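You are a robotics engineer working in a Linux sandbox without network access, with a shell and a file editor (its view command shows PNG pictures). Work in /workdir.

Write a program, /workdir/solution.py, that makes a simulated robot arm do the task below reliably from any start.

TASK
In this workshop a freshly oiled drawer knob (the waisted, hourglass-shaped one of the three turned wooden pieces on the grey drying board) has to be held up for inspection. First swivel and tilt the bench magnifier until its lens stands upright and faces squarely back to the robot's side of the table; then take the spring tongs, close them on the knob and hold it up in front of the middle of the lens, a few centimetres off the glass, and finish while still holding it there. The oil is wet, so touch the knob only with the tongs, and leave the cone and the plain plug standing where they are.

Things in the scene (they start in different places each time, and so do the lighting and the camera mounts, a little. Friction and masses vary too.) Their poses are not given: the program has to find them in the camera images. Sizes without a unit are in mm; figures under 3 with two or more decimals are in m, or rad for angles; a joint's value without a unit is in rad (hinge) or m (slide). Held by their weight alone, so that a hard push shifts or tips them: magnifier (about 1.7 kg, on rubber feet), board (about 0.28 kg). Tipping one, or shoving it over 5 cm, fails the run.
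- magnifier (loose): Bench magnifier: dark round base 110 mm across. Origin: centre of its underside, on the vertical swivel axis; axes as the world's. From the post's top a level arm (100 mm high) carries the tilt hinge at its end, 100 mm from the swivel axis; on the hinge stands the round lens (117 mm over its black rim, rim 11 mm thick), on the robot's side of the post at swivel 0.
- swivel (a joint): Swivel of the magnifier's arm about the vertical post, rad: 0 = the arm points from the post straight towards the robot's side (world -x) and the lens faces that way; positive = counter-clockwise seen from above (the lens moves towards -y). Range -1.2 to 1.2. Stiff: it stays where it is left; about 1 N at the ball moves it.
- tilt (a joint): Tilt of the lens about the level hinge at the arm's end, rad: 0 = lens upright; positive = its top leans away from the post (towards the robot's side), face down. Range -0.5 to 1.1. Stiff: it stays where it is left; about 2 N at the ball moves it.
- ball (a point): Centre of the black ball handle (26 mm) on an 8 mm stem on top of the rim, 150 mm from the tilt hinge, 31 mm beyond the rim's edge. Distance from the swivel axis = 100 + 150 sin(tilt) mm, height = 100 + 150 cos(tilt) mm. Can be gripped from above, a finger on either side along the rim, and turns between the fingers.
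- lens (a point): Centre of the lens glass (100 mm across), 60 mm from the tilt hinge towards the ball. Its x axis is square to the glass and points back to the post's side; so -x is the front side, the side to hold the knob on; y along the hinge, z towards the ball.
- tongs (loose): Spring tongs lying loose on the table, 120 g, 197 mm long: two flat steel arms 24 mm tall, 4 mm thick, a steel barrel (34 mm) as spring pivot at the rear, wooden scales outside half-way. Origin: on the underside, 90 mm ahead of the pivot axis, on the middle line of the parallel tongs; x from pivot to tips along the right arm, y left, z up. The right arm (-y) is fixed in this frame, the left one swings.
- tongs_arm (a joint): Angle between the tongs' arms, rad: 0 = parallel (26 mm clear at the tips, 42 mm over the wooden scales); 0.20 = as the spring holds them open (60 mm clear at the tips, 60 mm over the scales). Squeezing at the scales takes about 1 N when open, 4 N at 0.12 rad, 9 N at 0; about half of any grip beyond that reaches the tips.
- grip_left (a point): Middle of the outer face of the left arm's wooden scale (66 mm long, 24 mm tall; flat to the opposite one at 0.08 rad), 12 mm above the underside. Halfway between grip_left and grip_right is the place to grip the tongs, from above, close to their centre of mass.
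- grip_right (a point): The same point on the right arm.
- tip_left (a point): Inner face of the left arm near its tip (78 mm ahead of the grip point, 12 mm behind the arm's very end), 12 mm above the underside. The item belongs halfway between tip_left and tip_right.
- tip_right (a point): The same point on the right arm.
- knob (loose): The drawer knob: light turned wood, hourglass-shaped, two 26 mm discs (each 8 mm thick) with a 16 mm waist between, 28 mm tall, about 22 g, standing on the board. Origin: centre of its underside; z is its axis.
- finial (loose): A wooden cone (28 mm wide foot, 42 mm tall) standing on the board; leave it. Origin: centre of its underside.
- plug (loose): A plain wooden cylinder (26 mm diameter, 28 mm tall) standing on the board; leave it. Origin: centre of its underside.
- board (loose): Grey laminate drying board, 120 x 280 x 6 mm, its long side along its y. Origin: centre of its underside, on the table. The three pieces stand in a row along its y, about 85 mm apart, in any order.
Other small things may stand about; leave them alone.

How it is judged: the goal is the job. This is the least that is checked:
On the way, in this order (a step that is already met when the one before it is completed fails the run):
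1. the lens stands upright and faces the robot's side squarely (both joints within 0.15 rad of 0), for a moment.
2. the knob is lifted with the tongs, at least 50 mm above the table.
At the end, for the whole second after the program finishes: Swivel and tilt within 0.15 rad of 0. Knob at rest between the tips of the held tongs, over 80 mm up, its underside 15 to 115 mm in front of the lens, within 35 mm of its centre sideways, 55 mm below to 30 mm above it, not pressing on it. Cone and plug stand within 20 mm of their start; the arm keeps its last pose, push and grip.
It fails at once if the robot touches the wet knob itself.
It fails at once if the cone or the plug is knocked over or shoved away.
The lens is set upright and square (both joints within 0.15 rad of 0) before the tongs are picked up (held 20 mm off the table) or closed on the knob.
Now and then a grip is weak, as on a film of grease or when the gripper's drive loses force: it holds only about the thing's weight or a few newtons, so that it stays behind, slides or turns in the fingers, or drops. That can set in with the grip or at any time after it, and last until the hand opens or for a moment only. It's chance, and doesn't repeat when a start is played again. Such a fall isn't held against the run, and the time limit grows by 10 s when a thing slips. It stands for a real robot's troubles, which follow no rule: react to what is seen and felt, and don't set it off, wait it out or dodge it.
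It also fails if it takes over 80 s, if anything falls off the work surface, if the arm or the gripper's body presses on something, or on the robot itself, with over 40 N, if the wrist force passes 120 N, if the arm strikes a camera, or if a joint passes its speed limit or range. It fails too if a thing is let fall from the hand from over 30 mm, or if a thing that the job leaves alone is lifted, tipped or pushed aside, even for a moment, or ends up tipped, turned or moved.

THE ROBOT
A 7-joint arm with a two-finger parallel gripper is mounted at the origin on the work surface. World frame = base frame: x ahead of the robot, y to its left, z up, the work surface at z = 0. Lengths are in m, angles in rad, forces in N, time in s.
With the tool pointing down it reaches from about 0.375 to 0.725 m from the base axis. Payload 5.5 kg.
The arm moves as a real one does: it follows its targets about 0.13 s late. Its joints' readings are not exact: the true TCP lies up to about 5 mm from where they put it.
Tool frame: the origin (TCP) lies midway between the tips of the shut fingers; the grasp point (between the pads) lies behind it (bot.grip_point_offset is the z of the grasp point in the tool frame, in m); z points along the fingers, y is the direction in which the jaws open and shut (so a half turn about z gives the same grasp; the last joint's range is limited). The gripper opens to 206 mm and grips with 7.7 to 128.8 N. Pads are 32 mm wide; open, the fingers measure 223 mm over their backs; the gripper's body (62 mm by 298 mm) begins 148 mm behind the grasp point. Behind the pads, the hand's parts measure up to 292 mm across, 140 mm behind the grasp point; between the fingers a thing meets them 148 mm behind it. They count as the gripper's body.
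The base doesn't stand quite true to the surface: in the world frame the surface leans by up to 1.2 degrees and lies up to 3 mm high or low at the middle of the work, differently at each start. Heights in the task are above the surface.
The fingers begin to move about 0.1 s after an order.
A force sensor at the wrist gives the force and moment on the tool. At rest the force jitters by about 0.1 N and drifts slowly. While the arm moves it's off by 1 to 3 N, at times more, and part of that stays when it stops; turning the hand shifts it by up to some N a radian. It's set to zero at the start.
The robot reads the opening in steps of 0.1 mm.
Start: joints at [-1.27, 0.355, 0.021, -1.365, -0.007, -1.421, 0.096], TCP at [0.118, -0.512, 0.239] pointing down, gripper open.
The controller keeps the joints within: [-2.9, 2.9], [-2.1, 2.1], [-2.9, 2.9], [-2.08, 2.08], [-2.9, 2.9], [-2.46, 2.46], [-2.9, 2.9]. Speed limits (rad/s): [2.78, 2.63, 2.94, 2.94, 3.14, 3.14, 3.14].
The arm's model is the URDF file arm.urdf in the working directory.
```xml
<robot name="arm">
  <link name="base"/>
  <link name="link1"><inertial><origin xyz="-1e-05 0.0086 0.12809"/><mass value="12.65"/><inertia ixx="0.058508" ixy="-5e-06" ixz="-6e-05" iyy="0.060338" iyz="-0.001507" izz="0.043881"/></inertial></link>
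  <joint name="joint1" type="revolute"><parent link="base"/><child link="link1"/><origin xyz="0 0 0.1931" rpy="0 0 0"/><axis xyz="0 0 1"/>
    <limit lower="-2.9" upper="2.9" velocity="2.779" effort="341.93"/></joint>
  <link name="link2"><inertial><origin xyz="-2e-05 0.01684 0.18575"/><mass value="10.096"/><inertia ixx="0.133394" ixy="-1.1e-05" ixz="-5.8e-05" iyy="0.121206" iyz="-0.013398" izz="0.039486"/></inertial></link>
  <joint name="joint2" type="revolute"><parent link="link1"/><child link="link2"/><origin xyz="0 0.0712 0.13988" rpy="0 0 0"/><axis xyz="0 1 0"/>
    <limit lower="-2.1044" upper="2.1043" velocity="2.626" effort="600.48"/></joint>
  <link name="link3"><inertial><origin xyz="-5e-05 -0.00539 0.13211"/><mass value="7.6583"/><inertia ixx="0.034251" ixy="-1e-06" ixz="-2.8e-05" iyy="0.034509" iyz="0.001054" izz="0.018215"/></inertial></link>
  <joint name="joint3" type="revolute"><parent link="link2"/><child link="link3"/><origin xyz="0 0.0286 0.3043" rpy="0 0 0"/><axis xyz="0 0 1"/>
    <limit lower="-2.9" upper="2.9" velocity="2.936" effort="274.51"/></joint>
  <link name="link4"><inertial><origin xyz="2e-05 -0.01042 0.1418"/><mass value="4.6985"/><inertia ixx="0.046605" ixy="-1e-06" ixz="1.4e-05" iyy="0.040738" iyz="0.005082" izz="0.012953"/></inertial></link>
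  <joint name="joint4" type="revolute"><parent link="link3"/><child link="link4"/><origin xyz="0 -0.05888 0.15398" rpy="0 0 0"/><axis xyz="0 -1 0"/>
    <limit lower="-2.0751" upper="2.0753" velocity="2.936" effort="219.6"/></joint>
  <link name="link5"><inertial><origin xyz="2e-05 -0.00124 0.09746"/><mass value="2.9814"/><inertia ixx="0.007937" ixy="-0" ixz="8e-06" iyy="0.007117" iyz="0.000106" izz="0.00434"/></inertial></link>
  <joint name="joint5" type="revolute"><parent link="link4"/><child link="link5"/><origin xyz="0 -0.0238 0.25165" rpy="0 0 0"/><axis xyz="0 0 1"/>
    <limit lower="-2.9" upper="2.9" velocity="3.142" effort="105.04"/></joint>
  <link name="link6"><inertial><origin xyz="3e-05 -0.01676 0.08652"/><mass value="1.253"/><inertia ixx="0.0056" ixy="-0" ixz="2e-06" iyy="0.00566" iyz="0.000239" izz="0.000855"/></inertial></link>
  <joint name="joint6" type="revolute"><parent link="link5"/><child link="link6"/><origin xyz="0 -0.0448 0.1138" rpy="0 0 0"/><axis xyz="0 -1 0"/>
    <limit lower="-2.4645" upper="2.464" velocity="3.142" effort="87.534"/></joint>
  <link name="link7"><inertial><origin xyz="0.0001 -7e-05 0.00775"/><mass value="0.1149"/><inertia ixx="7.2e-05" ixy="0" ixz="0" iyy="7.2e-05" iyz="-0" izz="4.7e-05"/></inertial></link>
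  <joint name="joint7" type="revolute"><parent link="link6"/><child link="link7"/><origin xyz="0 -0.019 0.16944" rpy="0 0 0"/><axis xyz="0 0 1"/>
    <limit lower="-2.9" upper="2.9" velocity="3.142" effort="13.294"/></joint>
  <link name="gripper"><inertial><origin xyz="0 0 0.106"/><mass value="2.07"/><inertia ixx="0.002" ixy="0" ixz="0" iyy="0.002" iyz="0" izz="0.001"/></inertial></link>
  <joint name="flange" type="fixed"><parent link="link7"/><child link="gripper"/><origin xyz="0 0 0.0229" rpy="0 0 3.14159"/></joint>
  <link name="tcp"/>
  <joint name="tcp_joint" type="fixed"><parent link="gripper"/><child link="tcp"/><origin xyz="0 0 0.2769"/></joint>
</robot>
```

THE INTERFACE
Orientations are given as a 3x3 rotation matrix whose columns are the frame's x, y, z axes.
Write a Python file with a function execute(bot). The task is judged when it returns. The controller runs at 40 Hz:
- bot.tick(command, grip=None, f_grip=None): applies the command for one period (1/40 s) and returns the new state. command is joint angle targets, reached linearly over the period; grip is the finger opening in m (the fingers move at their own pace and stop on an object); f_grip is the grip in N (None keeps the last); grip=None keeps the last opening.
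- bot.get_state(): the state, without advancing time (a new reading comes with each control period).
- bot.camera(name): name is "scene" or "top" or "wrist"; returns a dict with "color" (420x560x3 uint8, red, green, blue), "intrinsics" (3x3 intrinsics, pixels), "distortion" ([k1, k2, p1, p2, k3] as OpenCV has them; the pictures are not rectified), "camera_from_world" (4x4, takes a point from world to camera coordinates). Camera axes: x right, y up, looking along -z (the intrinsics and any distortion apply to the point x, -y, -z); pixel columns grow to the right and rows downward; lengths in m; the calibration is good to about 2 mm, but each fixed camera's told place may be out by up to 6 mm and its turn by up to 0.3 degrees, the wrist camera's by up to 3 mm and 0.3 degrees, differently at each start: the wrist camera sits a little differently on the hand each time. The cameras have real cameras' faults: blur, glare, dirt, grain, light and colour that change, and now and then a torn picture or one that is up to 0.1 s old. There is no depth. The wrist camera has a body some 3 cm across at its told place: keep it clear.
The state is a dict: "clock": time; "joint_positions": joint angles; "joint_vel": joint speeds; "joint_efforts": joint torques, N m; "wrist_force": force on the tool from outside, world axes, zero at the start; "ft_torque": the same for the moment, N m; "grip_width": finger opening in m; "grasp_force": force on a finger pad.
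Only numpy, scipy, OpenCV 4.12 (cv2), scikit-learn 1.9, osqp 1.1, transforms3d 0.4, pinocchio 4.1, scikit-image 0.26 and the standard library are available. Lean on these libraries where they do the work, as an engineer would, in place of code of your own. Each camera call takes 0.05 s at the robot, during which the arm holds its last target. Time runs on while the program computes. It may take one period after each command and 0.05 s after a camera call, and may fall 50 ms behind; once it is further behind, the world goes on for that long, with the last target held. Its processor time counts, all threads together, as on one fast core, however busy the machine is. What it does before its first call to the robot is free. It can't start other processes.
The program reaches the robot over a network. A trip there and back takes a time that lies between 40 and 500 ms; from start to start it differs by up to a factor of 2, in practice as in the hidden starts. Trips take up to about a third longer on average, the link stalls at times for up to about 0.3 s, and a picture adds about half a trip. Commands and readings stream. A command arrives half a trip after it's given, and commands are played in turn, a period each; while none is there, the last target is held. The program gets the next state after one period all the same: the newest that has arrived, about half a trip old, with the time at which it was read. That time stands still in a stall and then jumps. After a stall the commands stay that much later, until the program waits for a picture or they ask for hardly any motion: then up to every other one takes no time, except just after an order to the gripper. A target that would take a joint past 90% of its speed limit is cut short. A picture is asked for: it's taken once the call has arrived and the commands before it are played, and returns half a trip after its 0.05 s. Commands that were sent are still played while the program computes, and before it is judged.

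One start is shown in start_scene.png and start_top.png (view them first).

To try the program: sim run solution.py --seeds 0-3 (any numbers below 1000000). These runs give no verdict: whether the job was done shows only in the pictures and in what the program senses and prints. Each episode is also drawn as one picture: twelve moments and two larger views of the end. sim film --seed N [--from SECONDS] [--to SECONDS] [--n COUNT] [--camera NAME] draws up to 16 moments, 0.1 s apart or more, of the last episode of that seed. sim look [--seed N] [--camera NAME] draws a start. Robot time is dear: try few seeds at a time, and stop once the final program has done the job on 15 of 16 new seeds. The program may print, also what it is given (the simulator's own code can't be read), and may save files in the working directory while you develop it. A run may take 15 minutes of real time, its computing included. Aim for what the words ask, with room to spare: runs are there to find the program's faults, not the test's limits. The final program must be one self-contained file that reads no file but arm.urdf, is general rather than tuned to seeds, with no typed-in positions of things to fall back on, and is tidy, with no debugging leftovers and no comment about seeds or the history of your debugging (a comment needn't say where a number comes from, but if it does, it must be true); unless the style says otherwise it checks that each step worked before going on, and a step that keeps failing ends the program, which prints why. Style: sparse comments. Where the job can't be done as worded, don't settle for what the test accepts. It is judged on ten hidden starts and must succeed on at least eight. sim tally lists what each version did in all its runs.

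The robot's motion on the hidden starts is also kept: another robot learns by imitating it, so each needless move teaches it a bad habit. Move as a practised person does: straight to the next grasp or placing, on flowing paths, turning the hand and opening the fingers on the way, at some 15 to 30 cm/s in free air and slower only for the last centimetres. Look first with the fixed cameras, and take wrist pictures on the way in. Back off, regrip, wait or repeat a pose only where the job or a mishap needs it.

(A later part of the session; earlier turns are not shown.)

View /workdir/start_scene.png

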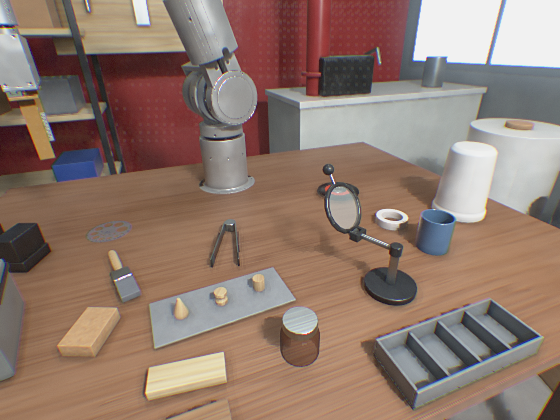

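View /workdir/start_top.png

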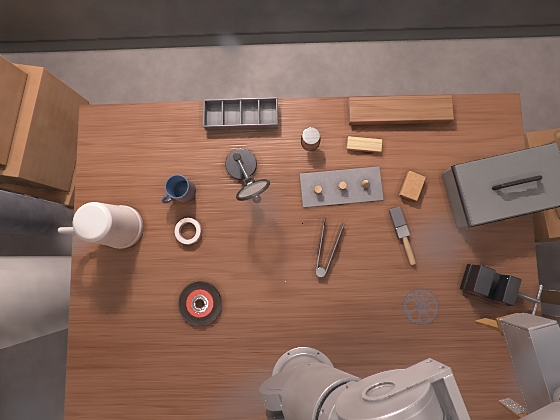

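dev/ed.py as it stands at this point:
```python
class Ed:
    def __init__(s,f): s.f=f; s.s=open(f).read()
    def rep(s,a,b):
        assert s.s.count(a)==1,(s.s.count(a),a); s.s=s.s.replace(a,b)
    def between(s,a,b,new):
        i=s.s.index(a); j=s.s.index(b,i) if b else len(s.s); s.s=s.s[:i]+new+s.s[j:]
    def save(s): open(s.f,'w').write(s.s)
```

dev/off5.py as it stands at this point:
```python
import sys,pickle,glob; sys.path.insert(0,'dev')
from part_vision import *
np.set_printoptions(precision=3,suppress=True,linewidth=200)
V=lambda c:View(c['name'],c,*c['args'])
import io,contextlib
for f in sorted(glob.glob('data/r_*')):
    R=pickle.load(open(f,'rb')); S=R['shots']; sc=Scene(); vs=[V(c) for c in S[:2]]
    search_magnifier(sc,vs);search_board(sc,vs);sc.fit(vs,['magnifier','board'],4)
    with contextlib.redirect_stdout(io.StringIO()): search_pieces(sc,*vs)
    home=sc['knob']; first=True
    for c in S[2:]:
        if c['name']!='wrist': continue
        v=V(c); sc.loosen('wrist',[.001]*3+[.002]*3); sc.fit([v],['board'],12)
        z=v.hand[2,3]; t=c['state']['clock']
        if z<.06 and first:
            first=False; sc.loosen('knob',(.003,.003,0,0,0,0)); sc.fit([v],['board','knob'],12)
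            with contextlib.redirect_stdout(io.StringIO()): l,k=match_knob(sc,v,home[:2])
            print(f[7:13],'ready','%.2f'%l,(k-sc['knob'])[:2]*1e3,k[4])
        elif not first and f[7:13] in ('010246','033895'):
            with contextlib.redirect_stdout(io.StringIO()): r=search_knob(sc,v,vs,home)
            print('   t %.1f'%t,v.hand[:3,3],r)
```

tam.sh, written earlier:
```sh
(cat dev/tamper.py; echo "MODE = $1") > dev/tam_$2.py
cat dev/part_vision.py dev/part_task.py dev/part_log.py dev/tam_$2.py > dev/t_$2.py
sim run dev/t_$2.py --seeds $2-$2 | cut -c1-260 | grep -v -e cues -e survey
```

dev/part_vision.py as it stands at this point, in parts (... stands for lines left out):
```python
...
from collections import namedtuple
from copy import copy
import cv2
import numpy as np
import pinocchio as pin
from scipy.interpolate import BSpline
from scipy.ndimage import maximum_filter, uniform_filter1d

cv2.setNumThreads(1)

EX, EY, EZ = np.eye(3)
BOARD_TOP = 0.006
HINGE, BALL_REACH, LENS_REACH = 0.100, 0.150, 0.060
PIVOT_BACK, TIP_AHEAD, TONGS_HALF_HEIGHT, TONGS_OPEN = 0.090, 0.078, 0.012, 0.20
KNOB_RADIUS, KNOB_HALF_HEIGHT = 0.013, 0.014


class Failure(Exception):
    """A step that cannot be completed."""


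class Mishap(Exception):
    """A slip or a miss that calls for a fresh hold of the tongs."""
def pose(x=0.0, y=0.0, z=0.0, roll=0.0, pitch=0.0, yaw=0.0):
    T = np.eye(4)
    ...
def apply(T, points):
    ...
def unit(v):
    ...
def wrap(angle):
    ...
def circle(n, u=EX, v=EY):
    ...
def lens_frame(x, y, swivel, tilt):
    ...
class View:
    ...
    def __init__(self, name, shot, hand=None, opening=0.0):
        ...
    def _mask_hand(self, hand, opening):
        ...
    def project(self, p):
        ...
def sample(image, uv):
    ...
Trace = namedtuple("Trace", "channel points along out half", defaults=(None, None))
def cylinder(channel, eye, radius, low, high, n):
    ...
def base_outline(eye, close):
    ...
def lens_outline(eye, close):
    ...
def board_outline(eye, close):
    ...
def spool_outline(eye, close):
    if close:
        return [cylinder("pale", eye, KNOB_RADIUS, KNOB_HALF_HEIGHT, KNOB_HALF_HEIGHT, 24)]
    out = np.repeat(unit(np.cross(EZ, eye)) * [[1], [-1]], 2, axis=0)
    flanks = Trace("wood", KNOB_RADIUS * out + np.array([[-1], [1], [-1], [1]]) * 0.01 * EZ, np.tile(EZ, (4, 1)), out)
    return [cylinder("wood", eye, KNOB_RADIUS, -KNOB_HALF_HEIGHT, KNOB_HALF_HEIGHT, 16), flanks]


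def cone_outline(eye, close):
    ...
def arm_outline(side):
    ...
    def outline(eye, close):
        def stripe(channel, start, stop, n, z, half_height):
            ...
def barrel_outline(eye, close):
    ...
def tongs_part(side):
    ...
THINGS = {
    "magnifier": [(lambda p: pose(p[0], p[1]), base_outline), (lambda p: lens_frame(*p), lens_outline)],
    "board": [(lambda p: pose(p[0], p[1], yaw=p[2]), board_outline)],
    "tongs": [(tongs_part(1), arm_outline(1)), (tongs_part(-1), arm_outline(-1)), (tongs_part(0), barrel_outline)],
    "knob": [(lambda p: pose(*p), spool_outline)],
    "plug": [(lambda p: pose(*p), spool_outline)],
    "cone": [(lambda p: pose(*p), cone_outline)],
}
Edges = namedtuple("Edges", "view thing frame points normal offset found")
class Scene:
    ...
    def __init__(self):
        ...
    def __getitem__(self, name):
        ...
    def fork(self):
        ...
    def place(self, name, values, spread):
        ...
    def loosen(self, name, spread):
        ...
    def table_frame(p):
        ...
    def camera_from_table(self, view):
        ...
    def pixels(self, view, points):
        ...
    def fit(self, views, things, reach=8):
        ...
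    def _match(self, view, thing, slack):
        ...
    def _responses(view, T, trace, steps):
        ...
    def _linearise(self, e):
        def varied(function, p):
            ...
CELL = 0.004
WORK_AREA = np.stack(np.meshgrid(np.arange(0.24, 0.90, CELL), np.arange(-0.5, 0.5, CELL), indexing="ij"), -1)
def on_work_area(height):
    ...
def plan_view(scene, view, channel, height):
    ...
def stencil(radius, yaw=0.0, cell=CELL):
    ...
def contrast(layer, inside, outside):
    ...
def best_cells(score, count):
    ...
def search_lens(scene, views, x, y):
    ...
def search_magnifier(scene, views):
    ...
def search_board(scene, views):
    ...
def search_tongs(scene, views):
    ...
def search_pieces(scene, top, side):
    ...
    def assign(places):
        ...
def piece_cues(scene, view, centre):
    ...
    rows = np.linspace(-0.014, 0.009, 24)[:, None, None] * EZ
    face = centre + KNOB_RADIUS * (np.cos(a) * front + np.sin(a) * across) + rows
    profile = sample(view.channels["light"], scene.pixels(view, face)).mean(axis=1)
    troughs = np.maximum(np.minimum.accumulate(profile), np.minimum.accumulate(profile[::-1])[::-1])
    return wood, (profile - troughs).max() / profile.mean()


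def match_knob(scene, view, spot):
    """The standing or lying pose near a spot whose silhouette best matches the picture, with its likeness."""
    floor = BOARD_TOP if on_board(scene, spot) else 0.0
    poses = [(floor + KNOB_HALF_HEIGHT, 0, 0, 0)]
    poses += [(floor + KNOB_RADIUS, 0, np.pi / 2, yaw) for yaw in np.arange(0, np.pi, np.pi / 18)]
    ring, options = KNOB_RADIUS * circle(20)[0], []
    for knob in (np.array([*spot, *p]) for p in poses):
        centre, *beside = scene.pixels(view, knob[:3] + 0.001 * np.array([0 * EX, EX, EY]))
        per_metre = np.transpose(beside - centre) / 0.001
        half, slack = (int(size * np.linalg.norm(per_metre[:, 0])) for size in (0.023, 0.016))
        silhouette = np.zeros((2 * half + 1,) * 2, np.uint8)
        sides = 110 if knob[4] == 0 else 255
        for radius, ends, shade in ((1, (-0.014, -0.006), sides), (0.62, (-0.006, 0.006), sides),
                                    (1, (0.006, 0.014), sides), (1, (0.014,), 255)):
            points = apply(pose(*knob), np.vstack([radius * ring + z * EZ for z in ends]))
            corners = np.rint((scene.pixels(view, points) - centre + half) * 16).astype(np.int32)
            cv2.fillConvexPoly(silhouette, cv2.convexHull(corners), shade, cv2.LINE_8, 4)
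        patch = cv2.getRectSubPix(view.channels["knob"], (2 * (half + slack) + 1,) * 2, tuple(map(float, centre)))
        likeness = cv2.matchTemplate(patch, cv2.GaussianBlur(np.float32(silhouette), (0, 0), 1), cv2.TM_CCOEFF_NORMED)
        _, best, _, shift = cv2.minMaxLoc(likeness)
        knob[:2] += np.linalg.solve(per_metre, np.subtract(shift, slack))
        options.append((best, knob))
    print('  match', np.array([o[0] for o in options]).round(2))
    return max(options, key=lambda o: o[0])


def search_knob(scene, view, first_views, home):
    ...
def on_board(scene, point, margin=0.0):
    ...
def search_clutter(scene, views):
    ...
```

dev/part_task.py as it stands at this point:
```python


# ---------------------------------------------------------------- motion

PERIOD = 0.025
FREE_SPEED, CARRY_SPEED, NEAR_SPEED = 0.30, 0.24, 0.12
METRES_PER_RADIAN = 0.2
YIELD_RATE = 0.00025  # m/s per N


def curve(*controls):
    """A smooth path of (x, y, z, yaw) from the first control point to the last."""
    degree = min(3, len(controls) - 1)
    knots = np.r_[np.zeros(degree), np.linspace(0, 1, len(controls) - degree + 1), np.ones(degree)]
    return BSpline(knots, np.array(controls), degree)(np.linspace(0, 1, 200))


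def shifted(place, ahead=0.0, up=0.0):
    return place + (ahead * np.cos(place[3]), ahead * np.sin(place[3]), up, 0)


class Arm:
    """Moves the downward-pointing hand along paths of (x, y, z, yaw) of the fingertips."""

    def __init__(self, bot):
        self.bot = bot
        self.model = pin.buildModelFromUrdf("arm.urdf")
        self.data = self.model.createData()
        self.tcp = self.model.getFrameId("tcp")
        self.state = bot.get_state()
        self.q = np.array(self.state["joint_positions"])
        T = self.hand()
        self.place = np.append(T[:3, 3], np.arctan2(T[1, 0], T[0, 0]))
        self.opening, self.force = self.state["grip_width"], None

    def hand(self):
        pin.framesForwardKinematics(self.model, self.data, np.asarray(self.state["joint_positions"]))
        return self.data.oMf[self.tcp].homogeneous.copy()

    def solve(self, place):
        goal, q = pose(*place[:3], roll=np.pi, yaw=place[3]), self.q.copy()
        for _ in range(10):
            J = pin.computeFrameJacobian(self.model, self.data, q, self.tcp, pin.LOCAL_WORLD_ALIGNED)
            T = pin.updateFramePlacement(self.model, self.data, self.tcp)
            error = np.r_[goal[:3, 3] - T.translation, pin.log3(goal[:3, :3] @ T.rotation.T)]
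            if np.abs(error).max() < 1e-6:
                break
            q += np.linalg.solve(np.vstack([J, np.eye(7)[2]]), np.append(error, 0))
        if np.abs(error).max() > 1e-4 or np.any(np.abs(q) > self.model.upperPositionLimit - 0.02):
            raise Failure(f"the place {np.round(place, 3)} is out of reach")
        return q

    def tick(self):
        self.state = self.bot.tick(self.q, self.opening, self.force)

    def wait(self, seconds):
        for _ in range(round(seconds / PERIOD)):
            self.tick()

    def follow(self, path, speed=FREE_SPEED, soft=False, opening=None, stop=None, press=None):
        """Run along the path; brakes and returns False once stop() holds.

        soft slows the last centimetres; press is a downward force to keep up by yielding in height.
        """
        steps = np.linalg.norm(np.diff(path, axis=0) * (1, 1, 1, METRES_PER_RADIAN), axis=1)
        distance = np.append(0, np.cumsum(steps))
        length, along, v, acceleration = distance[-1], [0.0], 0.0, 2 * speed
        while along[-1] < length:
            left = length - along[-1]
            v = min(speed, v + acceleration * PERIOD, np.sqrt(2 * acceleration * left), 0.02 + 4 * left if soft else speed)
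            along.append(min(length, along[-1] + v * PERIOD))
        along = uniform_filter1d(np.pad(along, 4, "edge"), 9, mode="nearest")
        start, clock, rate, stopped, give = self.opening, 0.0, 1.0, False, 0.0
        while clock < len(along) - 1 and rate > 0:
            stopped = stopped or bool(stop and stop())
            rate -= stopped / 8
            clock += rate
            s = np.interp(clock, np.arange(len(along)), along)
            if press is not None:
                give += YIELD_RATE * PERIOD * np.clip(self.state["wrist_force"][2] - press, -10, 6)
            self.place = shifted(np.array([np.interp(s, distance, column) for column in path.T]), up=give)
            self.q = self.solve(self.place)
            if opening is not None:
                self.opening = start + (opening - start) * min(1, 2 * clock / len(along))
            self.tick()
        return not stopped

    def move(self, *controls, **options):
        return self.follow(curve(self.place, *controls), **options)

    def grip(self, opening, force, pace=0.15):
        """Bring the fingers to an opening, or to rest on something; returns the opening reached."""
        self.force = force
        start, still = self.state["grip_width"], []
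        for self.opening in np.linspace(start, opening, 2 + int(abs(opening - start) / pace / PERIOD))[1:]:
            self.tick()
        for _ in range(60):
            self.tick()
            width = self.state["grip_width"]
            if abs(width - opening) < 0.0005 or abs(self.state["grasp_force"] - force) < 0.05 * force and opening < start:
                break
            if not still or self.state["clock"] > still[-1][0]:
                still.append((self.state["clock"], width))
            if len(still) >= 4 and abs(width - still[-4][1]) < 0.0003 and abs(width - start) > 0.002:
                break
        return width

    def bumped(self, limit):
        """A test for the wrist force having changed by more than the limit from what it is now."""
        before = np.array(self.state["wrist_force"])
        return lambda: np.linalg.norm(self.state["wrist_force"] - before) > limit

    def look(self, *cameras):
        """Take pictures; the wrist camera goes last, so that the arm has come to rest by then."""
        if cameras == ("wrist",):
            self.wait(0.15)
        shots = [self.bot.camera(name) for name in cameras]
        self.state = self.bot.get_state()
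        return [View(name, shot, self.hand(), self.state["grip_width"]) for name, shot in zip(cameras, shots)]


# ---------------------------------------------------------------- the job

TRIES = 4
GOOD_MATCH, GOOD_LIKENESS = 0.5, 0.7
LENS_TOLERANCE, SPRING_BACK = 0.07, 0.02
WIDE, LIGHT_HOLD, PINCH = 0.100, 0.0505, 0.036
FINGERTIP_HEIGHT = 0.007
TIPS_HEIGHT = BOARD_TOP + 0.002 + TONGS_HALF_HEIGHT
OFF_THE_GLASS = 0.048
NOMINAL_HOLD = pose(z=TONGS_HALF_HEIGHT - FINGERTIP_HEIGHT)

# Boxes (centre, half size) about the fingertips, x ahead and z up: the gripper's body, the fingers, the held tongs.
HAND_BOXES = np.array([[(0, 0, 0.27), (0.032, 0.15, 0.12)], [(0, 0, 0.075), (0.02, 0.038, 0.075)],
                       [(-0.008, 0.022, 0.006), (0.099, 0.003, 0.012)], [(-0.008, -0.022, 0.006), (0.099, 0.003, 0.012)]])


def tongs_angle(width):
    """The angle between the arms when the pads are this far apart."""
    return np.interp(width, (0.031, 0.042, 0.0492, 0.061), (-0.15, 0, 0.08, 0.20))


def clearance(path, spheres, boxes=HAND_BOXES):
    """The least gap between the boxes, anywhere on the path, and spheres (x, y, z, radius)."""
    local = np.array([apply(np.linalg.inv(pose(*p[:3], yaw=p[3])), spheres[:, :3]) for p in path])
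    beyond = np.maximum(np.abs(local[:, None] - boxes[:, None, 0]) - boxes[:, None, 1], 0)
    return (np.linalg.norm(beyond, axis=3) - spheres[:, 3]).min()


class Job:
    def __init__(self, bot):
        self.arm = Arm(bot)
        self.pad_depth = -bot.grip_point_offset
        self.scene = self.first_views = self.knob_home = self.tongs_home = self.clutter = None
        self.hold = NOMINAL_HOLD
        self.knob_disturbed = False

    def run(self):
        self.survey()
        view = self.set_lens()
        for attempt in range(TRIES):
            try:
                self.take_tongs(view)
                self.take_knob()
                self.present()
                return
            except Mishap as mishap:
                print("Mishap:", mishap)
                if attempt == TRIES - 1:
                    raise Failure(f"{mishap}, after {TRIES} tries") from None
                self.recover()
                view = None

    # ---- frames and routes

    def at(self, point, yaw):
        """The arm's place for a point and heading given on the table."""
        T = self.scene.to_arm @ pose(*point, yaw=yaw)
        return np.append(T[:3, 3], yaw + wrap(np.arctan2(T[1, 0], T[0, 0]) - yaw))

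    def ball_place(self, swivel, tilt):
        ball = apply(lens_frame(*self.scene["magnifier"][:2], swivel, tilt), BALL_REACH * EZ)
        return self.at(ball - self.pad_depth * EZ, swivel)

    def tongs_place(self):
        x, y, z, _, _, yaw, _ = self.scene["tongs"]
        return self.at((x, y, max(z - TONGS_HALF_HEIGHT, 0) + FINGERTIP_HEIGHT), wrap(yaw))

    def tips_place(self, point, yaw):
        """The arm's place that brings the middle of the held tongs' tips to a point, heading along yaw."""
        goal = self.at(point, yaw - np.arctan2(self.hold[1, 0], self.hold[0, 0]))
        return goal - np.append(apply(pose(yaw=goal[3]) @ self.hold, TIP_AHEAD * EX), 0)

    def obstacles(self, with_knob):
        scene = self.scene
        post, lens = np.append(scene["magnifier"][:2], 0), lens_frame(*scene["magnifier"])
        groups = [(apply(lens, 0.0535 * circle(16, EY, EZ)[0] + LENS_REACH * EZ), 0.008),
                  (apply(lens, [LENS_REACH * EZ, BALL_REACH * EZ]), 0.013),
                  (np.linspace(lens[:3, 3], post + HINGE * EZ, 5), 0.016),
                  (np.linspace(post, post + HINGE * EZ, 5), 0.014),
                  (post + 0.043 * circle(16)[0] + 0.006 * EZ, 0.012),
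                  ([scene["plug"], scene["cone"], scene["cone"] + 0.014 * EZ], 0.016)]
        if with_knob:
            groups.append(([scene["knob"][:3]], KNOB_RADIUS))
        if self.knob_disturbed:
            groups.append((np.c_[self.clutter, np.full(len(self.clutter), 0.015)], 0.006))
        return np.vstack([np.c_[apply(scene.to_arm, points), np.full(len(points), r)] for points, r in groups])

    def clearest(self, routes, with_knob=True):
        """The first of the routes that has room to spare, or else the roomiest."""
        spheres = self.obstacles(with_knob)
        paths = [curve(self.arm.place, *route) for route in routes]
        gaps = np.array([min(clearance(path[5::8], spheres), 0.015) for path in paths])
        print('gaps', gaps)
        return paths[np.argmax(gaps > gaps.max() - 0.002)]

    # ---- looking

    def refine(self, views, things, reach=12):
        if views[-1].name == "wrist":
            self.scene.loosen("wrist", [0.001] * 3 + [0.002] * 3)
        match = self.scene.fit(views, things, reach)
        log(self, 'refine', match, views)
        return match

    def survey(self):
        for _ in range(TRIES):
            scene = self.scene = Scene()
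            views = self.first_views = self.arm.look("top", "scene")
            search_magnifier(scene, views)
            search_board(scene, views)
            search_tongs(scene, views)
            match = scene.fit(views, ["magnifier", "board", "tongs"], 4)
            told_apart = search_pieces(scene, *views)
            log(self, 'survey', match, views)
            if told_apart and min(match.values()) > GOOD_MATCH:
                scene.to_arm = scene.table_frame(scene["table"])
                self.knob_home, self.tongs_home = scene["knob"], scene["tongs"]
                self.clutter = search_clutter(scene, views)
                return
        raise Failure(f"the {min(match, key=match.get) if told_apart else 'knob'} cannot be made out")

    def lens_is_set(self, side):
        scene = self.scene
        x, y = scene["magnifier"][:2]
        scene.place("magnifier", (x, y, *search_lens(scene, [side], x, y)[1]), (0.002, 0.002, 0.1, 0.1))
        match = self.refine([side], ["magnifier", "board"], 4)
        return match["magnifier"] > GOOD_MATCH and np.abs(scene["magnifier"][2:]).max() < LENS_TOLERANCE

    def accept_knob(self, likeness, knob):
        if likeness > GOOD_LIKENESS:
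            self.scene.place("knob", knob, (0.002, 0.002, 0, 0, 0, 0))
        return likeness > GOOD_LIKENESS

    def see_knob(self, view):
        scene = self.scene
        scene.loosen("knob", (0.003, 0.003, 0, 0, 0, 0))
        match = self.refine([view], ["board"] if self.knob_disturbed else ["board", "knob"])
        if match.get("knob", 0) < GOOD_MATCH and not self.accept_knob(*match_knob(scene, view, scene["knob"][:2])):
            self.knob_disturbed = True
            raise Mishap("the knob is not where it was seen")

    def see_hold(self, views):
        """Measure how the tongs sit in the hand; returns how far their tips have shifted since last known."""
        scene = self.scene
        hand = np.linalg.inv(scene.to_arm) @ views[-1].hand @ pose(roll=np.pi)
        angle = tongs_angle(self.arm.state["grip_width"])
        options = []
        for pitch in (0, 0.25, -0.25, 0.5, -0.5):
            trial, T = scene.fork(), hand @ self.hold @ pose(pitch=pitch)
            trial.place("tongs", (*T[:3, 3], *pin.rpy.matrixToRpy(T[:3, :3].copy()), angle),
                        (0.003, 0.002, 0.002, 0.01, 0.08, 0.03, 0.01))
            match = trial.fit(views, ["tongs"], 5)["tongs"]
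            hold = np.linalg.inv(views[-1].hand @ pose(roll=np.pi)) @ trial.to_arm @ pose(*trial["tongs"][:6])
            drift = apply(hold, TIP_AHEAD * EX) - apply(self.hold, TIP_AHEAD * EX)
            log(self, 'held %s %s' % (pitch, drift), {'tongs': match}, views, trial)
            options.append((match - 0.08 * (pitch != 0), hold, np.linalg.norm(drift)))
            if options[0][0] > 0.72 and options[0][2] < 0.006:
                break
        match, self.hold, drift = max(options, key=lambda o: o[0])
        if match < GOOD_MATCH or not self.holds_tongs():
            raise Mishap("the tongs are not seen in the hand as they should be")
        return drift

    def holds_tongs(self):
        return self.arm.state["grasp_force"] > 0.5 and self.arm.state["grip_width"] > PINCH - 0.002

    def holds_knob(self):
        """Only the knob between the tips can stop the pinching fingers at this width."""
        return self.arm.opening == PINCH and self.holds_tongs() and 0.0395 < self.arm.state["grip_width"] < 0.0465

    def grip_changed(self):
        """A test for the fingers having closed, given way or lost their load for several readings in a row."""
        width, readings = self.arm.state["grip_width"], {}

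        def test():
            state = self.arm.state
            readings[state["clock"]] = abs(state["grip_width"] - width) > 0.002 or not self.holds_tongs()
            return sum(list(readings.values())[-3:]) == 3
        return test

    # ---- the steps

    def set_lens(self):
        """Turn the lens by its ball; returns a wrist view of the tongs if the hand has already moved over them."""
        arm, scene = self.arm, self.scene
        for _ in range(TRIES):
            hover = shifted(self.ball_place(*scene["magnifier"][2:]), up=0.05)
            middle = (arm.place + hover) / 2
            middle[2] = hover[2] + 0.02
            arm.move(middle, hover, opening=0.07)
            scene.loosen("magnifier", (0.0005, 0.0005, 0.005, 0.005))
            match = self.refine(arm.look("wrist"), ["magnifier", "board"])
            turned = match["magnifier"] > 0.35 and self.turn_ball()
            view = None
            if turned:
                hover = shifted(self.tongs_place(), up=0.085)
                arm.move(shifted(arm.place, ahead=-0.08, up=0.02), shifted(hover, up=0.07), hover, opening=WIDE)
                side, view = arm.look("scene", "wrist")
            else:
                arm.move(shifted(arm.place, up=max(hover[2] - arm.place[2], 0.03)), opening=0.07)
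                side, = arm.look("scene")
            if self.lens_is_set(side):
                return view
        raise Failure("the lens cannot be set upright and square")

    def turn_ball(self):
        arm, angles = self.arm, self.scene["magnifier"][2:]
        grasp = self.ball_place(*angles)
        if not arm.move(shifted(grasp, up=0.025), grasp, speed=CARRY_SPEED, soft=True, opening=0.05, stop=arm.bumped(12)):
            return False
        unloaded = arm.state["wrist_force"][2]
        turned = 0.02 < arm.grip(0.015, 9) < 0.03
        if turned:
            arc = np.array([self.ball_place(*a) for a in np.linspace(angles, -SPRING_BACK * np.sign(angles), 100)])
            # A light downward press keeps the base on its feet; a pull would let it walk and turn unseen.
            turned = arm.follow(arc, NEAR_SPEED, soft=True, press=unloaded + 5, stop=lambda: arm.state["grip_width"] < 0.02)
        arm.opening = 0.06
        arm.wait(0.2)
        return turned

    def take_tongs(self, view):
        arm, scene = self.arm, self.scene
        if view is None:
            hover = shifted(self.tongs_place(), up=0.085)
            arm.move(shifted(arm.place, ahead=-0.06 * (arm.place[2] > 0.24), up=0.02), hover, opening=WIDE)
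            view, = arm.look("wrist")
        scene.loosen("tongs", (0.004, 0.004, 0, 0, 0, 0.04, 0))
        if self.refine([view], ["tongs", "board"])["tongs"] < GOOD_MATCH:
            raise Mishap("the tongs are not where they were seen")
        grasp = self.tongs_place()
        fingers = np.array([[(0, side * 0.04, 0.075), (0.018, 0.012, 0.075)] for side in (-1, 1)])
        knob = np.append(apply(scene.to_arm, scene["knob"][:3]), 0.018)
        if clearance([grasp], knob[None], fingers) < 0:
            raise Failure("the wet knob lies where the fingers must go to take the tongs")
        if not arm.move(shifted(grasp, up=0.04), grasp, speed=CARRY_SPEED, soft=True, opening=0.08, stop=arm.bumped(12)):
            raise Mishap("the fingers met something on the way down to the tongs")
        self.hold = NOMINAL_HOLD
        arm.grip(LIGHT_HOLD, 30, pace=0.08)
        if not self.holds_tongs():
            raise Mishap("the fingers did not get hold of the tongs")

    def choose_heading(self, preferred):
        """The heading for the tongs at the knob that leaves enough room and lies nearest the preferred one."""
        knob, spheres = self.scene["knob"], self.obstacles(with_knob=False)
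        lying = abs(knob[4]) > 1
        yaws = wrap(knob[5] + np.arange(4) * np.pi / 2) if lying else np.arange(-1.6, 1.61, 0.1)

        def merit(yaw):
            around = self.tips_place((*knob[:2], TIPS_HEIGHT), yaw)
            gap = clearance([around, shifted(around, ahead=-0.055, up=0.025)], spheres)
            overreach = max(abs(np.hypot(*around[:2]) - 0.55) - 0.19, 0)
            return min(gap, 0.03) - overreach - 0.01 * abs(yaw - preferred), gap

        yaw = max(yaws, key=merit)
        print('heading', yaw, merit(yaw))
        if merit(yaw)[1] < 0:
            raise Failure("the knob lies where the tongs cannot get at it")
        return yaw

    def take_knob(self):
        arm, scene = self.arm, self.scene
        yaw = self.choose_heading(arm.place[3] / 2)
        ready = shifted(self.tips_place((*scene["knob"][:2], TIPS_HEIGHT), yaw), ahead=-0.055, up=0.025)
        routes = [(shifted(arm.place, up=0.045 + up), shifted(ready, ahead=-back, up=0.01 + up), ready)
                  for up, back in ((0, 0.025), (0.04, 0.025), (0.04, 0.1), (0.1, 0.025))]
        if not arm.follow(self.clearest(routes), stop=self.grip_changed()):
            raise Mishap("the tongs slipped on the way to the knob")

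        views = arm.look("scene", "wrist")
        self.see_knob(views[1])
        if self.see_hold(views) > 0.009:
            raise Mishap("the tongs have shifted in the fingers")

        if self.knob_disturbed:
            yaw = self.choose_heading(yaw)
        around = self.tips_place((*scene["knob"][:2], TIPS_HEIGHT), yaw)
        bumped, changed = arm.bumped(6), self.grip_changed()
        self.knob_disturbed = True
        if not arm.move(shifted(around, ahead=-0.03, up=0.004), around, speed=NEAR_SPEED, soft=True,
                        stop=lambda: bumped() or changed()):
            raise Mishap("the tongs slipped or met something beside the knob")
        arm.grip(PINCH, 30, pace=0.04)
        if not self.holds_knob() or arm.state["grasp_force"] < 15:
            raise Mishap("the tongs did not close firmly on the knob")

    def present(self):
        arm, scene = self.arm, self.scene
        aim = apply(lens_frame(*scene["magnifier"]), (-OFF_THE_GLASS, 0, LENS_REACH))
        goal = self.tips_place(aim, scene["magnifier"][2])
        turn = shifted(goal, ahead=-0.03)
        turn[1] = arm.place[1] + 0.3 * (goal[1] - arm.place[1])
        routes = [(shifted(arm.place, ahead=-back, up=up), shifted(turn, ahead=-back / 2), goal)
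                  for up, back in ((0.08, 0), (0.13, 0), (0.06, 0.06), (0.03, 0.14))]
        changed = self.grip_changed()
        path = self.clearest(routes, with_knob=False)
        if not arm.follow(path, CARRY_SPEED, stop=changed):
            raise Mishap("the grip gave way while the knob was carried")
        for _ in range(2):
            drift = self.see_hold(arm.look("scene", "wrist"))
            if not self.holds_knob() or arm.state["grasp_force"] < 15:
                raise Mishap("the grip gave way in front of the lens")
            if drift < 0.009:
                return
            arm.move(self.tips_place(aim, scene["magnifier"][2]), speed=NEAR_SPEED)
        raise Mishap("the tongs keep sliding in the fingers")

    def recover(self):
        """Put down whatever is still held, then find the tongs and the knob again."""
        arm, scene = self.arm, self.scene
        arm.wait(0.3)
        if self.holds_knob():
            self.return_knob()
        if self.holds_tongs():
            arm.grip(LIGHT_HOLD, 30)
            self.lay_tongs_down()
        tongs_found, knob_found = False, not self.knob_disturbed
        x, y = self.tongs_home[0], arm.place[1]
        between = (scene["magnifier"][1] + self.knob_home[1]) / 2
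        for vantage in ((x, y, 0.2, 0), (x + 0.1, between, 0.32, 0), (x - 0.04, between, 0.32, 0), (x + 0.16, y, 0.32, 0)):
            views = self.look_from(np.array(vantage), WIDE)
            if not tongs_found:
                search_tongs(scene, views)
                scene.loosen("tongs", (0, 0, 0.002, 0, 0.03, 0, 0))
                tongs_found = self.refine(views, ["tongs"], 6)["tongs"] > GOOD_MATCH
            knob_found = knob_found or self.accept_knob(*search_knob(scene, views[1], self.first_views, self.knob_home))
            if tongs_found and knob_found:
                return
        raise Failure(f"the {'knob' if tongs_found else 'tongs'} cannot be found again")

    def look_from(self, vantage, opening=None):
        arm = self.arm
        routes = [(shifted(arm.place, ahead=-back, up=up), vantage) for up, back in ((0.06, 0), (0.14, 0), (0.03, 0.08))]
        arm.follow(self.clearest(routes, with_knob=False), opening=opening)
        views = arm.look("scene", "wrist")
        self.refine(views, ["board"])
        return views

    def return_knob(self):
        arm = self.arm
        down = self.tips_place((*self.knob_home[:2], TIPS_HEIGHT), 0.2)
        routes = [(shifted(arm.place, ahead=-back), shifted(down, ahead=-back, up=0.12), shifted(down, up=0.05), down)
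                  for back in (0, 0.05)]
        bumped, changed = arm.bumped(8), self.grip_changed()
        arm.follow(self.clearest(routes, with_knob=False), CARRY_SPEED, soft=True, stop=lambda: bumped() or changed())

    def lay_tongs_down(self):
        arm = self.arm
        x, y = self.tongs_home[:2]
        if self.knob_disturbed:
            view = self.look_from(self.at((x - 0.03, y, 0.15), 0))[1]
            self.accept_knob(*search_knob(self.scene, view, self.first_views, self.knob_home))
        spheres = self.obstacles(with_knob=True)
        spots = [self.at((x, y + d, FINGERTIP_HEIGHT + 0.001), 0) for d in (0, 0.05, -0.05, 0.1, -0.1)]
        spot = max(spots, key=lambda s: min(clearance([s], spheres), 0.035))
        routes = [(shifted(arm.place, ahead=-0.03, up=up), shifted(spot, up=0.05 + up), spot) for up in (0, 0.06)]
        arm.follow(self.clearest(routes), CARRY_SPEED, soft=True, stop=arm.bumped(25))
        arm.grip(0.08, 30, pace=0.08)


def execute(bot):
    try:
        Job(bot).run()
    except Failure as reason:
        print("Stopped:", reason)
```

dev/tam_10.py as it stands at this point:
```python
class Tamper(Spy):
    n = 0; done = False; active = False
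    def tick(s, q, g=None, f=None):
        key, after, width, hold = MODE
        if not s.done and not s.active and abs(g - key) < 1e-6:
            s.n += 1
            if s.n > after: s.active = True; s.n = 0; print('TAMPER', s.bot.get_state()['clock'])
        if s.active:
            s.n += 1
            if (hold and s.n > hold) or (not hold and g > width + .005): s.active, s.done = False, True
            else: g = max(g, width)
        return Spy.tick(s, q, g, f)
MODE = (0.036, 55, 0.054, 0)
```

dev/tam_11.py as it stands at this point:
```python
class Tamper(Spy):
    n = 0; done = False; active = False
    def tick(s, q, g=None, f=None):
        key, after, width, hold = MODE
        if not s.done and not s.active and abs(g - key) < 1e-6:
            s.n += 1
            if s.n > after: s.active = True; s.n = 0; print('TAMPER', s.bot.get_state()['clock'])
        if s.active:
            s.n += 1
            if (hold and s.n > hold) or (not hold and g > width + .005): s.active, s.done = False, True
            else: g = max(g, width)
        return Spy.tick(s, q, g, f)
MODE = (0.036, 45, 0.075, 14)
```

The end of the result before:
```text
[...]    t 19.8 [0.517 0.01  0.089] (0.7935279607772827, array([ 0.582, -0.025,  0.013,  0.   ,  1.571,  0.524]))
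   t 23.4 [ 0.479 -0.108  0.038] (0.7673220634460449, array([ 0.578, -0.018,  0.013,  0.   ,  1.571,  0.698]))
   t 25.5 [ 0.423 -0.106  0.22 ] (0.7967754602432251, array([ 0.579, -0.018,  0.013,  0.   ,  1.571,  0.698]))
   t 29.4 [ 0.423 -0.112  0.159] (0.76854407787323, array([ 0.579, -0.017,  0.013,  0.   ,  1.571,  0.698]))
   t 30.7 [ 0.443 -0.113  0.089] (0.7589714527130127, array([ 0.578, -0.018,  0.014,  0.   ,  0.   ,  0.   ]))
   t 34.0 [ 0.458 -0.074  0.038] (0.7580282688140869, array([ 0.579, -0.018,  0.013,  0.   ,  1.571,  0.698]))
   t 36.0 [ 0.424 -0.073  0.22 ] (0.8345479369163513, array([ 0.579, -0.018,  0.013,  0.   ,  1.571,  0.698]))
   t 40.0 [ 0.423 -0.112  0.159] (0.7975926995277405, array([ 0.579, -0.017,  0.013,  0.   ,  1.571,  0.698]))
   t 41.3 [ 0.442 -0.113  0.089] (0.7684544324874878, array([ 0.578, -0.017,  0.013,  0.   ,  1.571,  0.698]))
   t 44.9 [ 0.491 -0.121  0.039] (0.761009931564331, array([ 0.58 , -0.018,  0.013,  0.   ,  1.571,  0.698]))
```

```bash
cd /workdir; python3 - <<'E'
import sys; sys.path.insert(0,'dev')
from ed import Ed
e=Ed('dev/part_vision.py')
e.between('        for radius, ends, shade in','            corners = np.rint((scene.pixels(view, points) - centre','''        for shade, sections in ((sides, KNOB_HALF_PROFILE * (1, -1)), (sides, KNOB_HALF_PROFILE), (255, KNOB_HALF_PROFILE[-1:])):
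            points = apply(pose(*knob), np.vstack([radius * ring + z * EZ for radius, z in sections]))
''')
e.rep('ring, options = KNOB_RADIUS * circle(20)[0], []','ring, options = circle(20)[0], []')
e.rep('KNOB_RADIUS, KNOB_HALF_HEIGHT = 0.013, 0.014\n','KNOB_RADIUS, KNOB_HALF_HEIGHT = 0.013, 0.014\nKNOB_HALF_PROFILE = np.array([(0.007, 0.0), (KNOB_RADIUS, 0.007), (KNOB_RADIUS, KNOB_HALF_HEIGHT)])\n')
e.rep('def match_knob(scene, view, spot):','def match_knob(scene, view, spot, may_lie=True):')
e.rep('''    poses += [(floor + KNOB_RADIUS''','''    if may_lie:
        poses += [(floor + KNOB_RADIUS''')
e.save()
E
python3 dev/off5.py | grep -A11 033895; python3 - <<'E'
import sys,pickle; sys.path.insert(0,'/workdir/dev')
from part_vision import *
R=pickle.load(open('/workdir/data/r_033895.pkl','rb'))
c=R['fits'][14][0]; v=View(c['name'],c,*c['args'])
a=cv2.resize(c['color'][5:85,260:340,::-1],None,fx=6,fy=6,interpolation=cv2.INTER_CUBIC)
b=cv2.resize(np.clip(v.channels['knob'][5:85,260:340]*400,0,255).astype(np.uint8),None,fx=6,fy=6)
cv2.imwrite('/workdir/data/show.png',np.hstack([a,np.dstack([b]*3)]))
E
```

View /workdir/data/show.png

```text
033895 ready 0.96 [ 1.233 -0.195] 0.0
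   t 18.1 [0.422 0.015 0.22 ] (0.8052955865859985, array([ 0.581, -0.023,  0.013,  0.   ,  1.571,  0.524]))
   t 19.8 [0.517 0.01  0.089] (0.7853931784629822, array([ 0.582, -0.024,  0.013,  0.   ,  1.571,  0.524]))
   t 23.4 [ 0.479 -0.108  0.038] (0.7587872743606567, array([ 0.577, -0.017,  0.013,  0.   ,  1.571,  0.698]))
   t 25.5 [ 0.423 -0.106  0.22 ] (0.7879465222358704, array([ 0.579, -0.018,  0.013,  0.   ,  1.571,  0.698]))
   t 29.4 [ 0.423 -0.112  0.159] (0.7643927335739136, array([ 0.579, -0.017,  0.013,  0.   ,  1.571,  0.698]))
   t 30.7 [ 0.443 -0.113  0.089] (0.759035587310791, array([ 0.578, -0.018,  0.014,  0.   ,  0.   ,  0.   ]))
   t 34.0 [ 0.458 -0.074  0.038] (0.7540941834449768, array([ 0.578, -0.018,  0.013,  0.   ,  1.571,  0.698]))
   t 36.0 [ 0.424 -0.073  0.22 ] (0.8237806558609009, array([ 0.579, -0.018,  0.013,  0.   ,  1.571,  0.698]))
   t 40.0 [ 0.423 -0.112  0.159] (0.7947080135345459, array([ 0.579, -0.017,  0.013,  0.   ,  1.571,  0.698]))
   t 41.3 [ 0.442 -0.113  0.089] (0.7684122323989868, array([ 0.578, -0.017,  0.013,  0.   ,  1.571,  0.698]))
   t 44.9 [ 0.491 -0.121  0.039] (0.7549448609352112, array([ 0.579, -0.018,  0.013,  0.   ,  1.571,  0.698]))
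```

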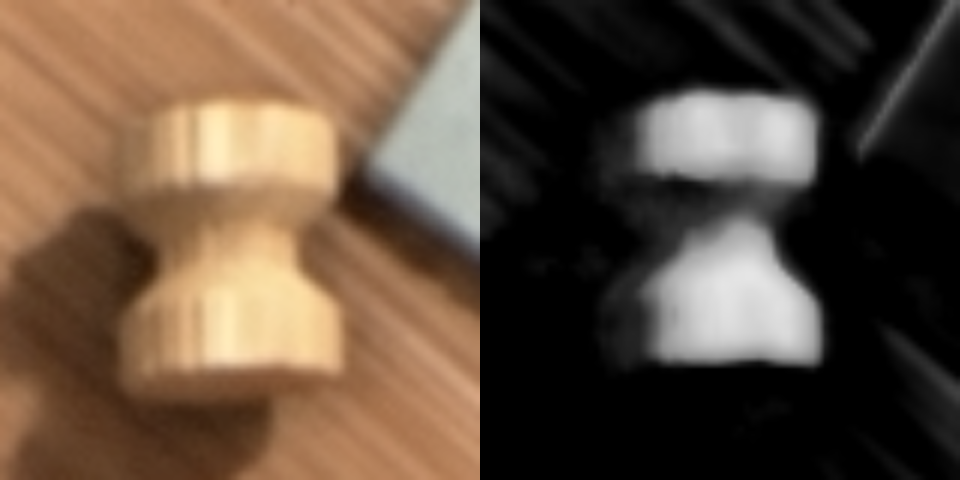

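```bash
cd /workdir; python3 - <<'E'
import sys; sys.path.insert(0,'dev')
from ed import Ed
e=Ed('dev/part_vision.py')
e.rep('''        sides = 110 if knob[4] == 0 else 255
        for shade, sections in ((sides, KNOB_HALF_PROFILE * (1, -1)), (sides, KNOB_HALF_PROFILE), (255, KNOB_HALF_PROFILE[-1:])):
            points = apply(pose(*knob), np.vstack([radius * ring + z * EZ for radius, z in sections]))
''','''        # Only surfaces that face upwards show the wood's full colour.
        lit, sides = (ring[ring[:, 0] < -0.3], 255) if knob[4] else (ring, 90)
        for shade, sections in ((sides, KNOB_HALF_PROFILE * (1, -1)), (sides, KNOB_HALF_PROFILE), (255, KNOB_HALF_PROFILE[-1:])):
            points = apply(pose(*knob), np.vstack([radius * lit + z * EZ for radius, z in sections]))
''')
e.rep("    print('  match', np.array([o[0] for o in options]).round(2))\n","")
e.save()
E
python3 dev/off5.py | cut -c1-130
python3 - <<'E'
import sys; sys.path.insert(0,'/workdir/dev')
from ed import Ed
e=Ed('/workdir/dev/part_vision.py')
e.rep('''    if close:
        return [cylinder("pale", eye, KNOB_RADIUS, KNOB_HALF_HEIGHT, KNOB_HALF_HEIGHT, 24)]
''','')
e.save()
e=Ed('/workdir/dev/part_task.py')
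e.rep('0.5, 0.7\n','0.5, 0.65\n')
e.between('        scene = self.scene\n        scene.loosen("knob", (0.003','            self.knob_disturbed = True\n            raise','''        self.refine([view], ["board"])
        if not self.accept_knob(*match_knob(self.scene, view, self.scene["knob"][:2], may_lie=self.knob_disturbed)):
''')
e.rep('''        if likeness > GOOD_LIKENESS:
''','''        print('knob', likeness, knob)
        if likeness > GOOD_LIKENESS:
''')
e.save()
E
sh dev/tam.sh "(0.036, 55, 0.054, 0)" 10; sh dev/tam.sh "(0.036, 45, 0.075, 14)" 11
```

```text
002605 ready 0.97 [0.541 0.197] 0.0
003159 ready 0.91 [ 0.804 -0.546] 0.0
006487 ready 0.97 [-0.495 -0.442] 0.0
010246 ready 0.99 [ 0.409 -0.363] 0.0
   t 20.8 [0.463 0.169 0.22 ] (0.7049558758735657, array([0.535, 0.205, 0.013, 0.   , 1.571, 1.745]))
   t 25.1 [0.441 0.006 0.159] (0.9161913990974426, array([0.536, 0.206, 0.014, 0.   , 0.   , 0.   ]))
   t 26.5 [0.443 0.011 0.094] (0.9265610575675964, array([0.535, 0.206, 0.014, 0.   , 0.   , 0.   ]))
   t 30.4 [ 0.504 -0.238  0.037] (0.0, None)
   t 32.5 [ 0.462 -0.239  0.219] (0.404890239238739, array([ 0.345, -0.116,  0.013,  0.   ,  1.571,  0.873]))
   t 37.2 [0.437 0.004 0.159] (0.9212262034416199, array([0.537, 0.205, 0.014, 0.   , 0.   , 0.   ]))
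   t 38.5 [0.44  0.007 0.094] (0.9273582100868225, array([0.536, 0.204, 0.014, 0.   , 0.   , 0.   ]))
010726 ready 0.93 [-0.253 -0.016] 0.0
016363 ready 0.97 [ 0.693 -0.024] 0.0
016633 ready 0.97 [ 0.015 -0.237] 0.0
016842 ready 0.98 [ 0.326 -0.012] 0.0
021638 ready 0.98 [0.203 0.07 ] 0.0
022001 ready 0.97 [ 0.873 -0.395] 0.0
029067 ready 0.98 [0.532 0.137] 0.0
033059 ready 0.98 [ 0.587 -0.324] 0.0
033895 ready 0.97 [ 0.59  -0.143] 0.0
   t 18.1 [0.422 0.015 0.22 ] (0.8552737236022949, array([ 0.58 , -0.023,  0.013,  0.   ,  1.571,  0.524]))
   t 19.8 [0.517 0.01  0.089] (0.8265552520751953, array([ 0.581, -0.023,  0.013,  0.   ,  1.571,  0.524]))
   t 23.4 [ 0.479 -0.108  0.038] (0.8476715683937073, array([ 0.577, -0.019,  0.013,  0.   ,  1.571,  0.698]))
   t 25.5 [ 0.423 -0.106  0.22 ] (0.8876727819442749, array([ 0.578, -0.019,  0.013,  0.   ,  1.571,  0.698]))
   t 29.4 [ 0.423 -0.112  0.159] (0.8751993775367737, array([ 0.578, -0.018,  0.013,  0.   ,  1.571,  0.698]))
   t 30.7 [ 0.443 -0.113  0.089] (0.8670417666435242, array([ 0.578, -0.018,  0.013,  0.   ,  1.571,  0.698]))
   t 34.0 [ 0.458 -0.074  0.038] (0.8368179202079773, array([ 0.578, -0.019,  0.013,  0.   ,  1.571,  0.698]))
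   t 36.0 [ 0.424 -0.073  0.22 ] (0.8978085517883301, array([ 0.578, -0.019,  0.013,  0.   ,  1.571,  0.698]))
   t 40.0 [ 0.423 -0.112  0.159] (0.8964837789535522, array([ 0.579, -0.018,  0.013,  0.   ,  1.571,  0.698]))
   t 41.3 [ 0.442 -0.113  0.089] (0.8758586049079895, array([ 0.578, -0.018,  0.013,  0.   ,  1.571,  0.698]))
   t 44.9 [ 0.491 -0.121  0.039] (0.8510255217552185, array([ 0.578, -0.019,  0.013,  0.   ,  1.571,  0.698]))
seed 10: ran (31.32 s, 0.54 s of it while the program computed)
  peaks (forces smoothed over 0.04 s; joint_speed as a share of its limit): {'wrist_N': 15.12, 'joint_speed': 0.52}
  printed:
    4.50 refine {'magnifier': 0.8, 'board': 1.0} magnifier[0.7419 0.1889 0.4646 0.5995] 
    10.52 refine {'magnifier': 0.93, 'board': 0.94} magnifier[ 0.7421  0.1888 -0.0029  0.0101] 
    10.57 refine {'tongs': 0.97, 'board': 1.0} tongs[ 0.4384  0.0046  0.012   0.     -0.     -0.1241  0.2022] 
    heading 0.10000000000000142 (np.float64(0.02838874061819508), np.float64(0.03703168678544342))
    gaps [0.015 0.015 0.015 0.015]
    14.06 refine {'board': 1.0} 
    knob 0.9793305993080139 [ 0.6557 -0.0286  0.02    0.      0.      0.    ]
    14.06 held 0 [-0.0008  0.0052 -0.0012] {'tongs': 0.76} tongs[ 0.5212 -0.0371  0.045  -0.0082  0.014   0.1292  0.0944] 
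    gaps [0.015 0.015 0.015 0.015]
    TAMPER 16.9917
    Mishap: the grip gave way while the knob was carried
    gaps [0.015 0.015 0.015]
    21.20 refine {'board': 0.96} 
    knob options [(0.8558139801025391, array([0.548 , 0.2283, 0.013 , 0.    , 1.5708, 1.9199])), (0.6918811798095703, array([0.3785, 0.0075, 0.013 , 0.    , 1.5708, 1.5708]))] [np.float32(0.29918218), np.float32(0.06022815), np.float32(0.036474846), np.float32
    knob 0.8558139801025391 [0.548  0.2283 0.013  0.     1.5708 1.9199]
    gaps [0.015 0.015]
    gaps [0.015 0.015 0.015]
    25.12 refine {'board': 0.96} 
    25.21 refine {'tongs': 0.95} tongs[0.4415 0.007  0.011  0.     0.0002 0.0219 0.2027] 
    knob options [(0.8105827569961548, array([0.5498, 0.2291, 0.013 , 0.    , 1.5708, 1.7453])), (0.48457878828048706, array([ 0.328 , -0.2996,  0.013 ,  0.    ,  1.5708,  2.0944])), (0.8480684161186218, array([0.3789, 0.0568, 0.013 , 0.    , 1.5708, 1.5708]))
    knob 0.8480684161186218 [0.3789 0.0568 0.013  0.     1.5708 1.5708]
    26.78 refine {'tongs': 1.0, 'board': 1.0} tongs[0.4408 0.0075 0.0109 0.     0.0001 0.0226 0.2031] 
    heading 1.5707963267948966 (np.float64(0.014418716799331582), np.float64(0.1557358154825089))
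    gaps [0.013  0.013  0.0131 0.013 ]
    Stopped: the place [ 0.391 -0.07   0.047  1.258] is out of reach
    data/r_010246.pkl
seed 10 drawn, picture: /workdir/pics/film_25_10.png
1 run
seed 11: ran (27.92 s, 0.31 s of it while the program computed)
  peaks (forces smoothed over 0.04 s; joint_speed as a share of its limit): {'wrist_N': 16.44, 'joint_speed': 0.31}
  printed:
    4.30 refine {'magnifier': 0.82, 'board': 1.0} magnifier[0.701  0.2089 0.4094 0.4633] 
    10.04 refine {'magnifier': 0.98, 'board': 0.94} magnifier[ 0.7012  0.209   0.0433 -0.011 ] 
    10.04 refine {'tongs': 1.0, 'board': 1.0} tongs[ 0.4378 -0.1083  0.012  -0.     -0.     -0.1877  0.2008] 
    heading -0.09999999999999876 (np.float64(0.02992034406121838), np.float64(0.04083912563051529))
    gaps [0.015 0.015 0.015 0.015]
    13.26 refine {'board': 1.0} 
    knob 0.964361846446991 [ 0.6628 -0.16    0.02    0.      0.      0.    ]
    13.26 held 0 [-0.0016 -0.0005 -0.0031] {'tongs': 0.89} tongs[ 0.5227 -0.1456  0.0439  0.0048  0.012  -0.1044  0.1007] 
    gaps [0.015 0.015 0.015 0.015]
    TAMPER 15.975
    Mishap: the grip gave way while the knob was carried
    gaps [0.015 0.015 0.015]
    18.01 refine {'board': 0.96} 
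    18.08 refine {'tongs': 0.94} tongs[ 0.5043 -0.0056  0.0109  0.     -0.0005  0.2803  0.2015] 
    knob options [(0.9750200510025024, array([0.5691, 0.0051, 0.014 , 0.    , 0.    , 0.    ]))] [np.float32(0.39415714), np.float32(0.032433026), np.float32(0.031096108), np.float32(0.028816655)]
    knob 0.9750200510025024 [0.5691 0.0051 0.014  0.     0.     0.    ]
    19.55 refine {'tongs': 0.95, 'board': 1.0} tongs[ 0.5034 -0.0054  0.0105  0.      0.001   0.2802  0.2022] 
    heading 0.10000000000000142 (np.float64(0.029593844785628466), np.float64(0.06908178627694361))
    gaps [-0.0022 -0.002  -0.0021 -0.002 ]
    22.74 refine {'board': 0.67} 
    knob 0.962023138999939 [0.5675 0.0078 0.014  0.     0.     0.    ]
    22.80 held 0 [-0.0028 -0.0018  0.0005] {'tongs': 0.78} tongs[ 0.4353 -0.012   0.0478  0.0069  0.0149  0.0938  0.0943] 
    heading 0.10000000000000142 (np.float64(0.03), np.float64(0.07119028963742781))
    gaps [0.015 0.015 0.015 0.015]
    26.58 held 0 [-0.0001  0.0003 -0.0023] {'tongs': 0.73} tongs[ 0.4768  0.1977  0.1595  0.0038  0.0086  0.0429 -0.0023] 
    data/r_033895.pkl
seed 11 drawn, picture: /workdir/pics/film_26_11.png
1 run
```

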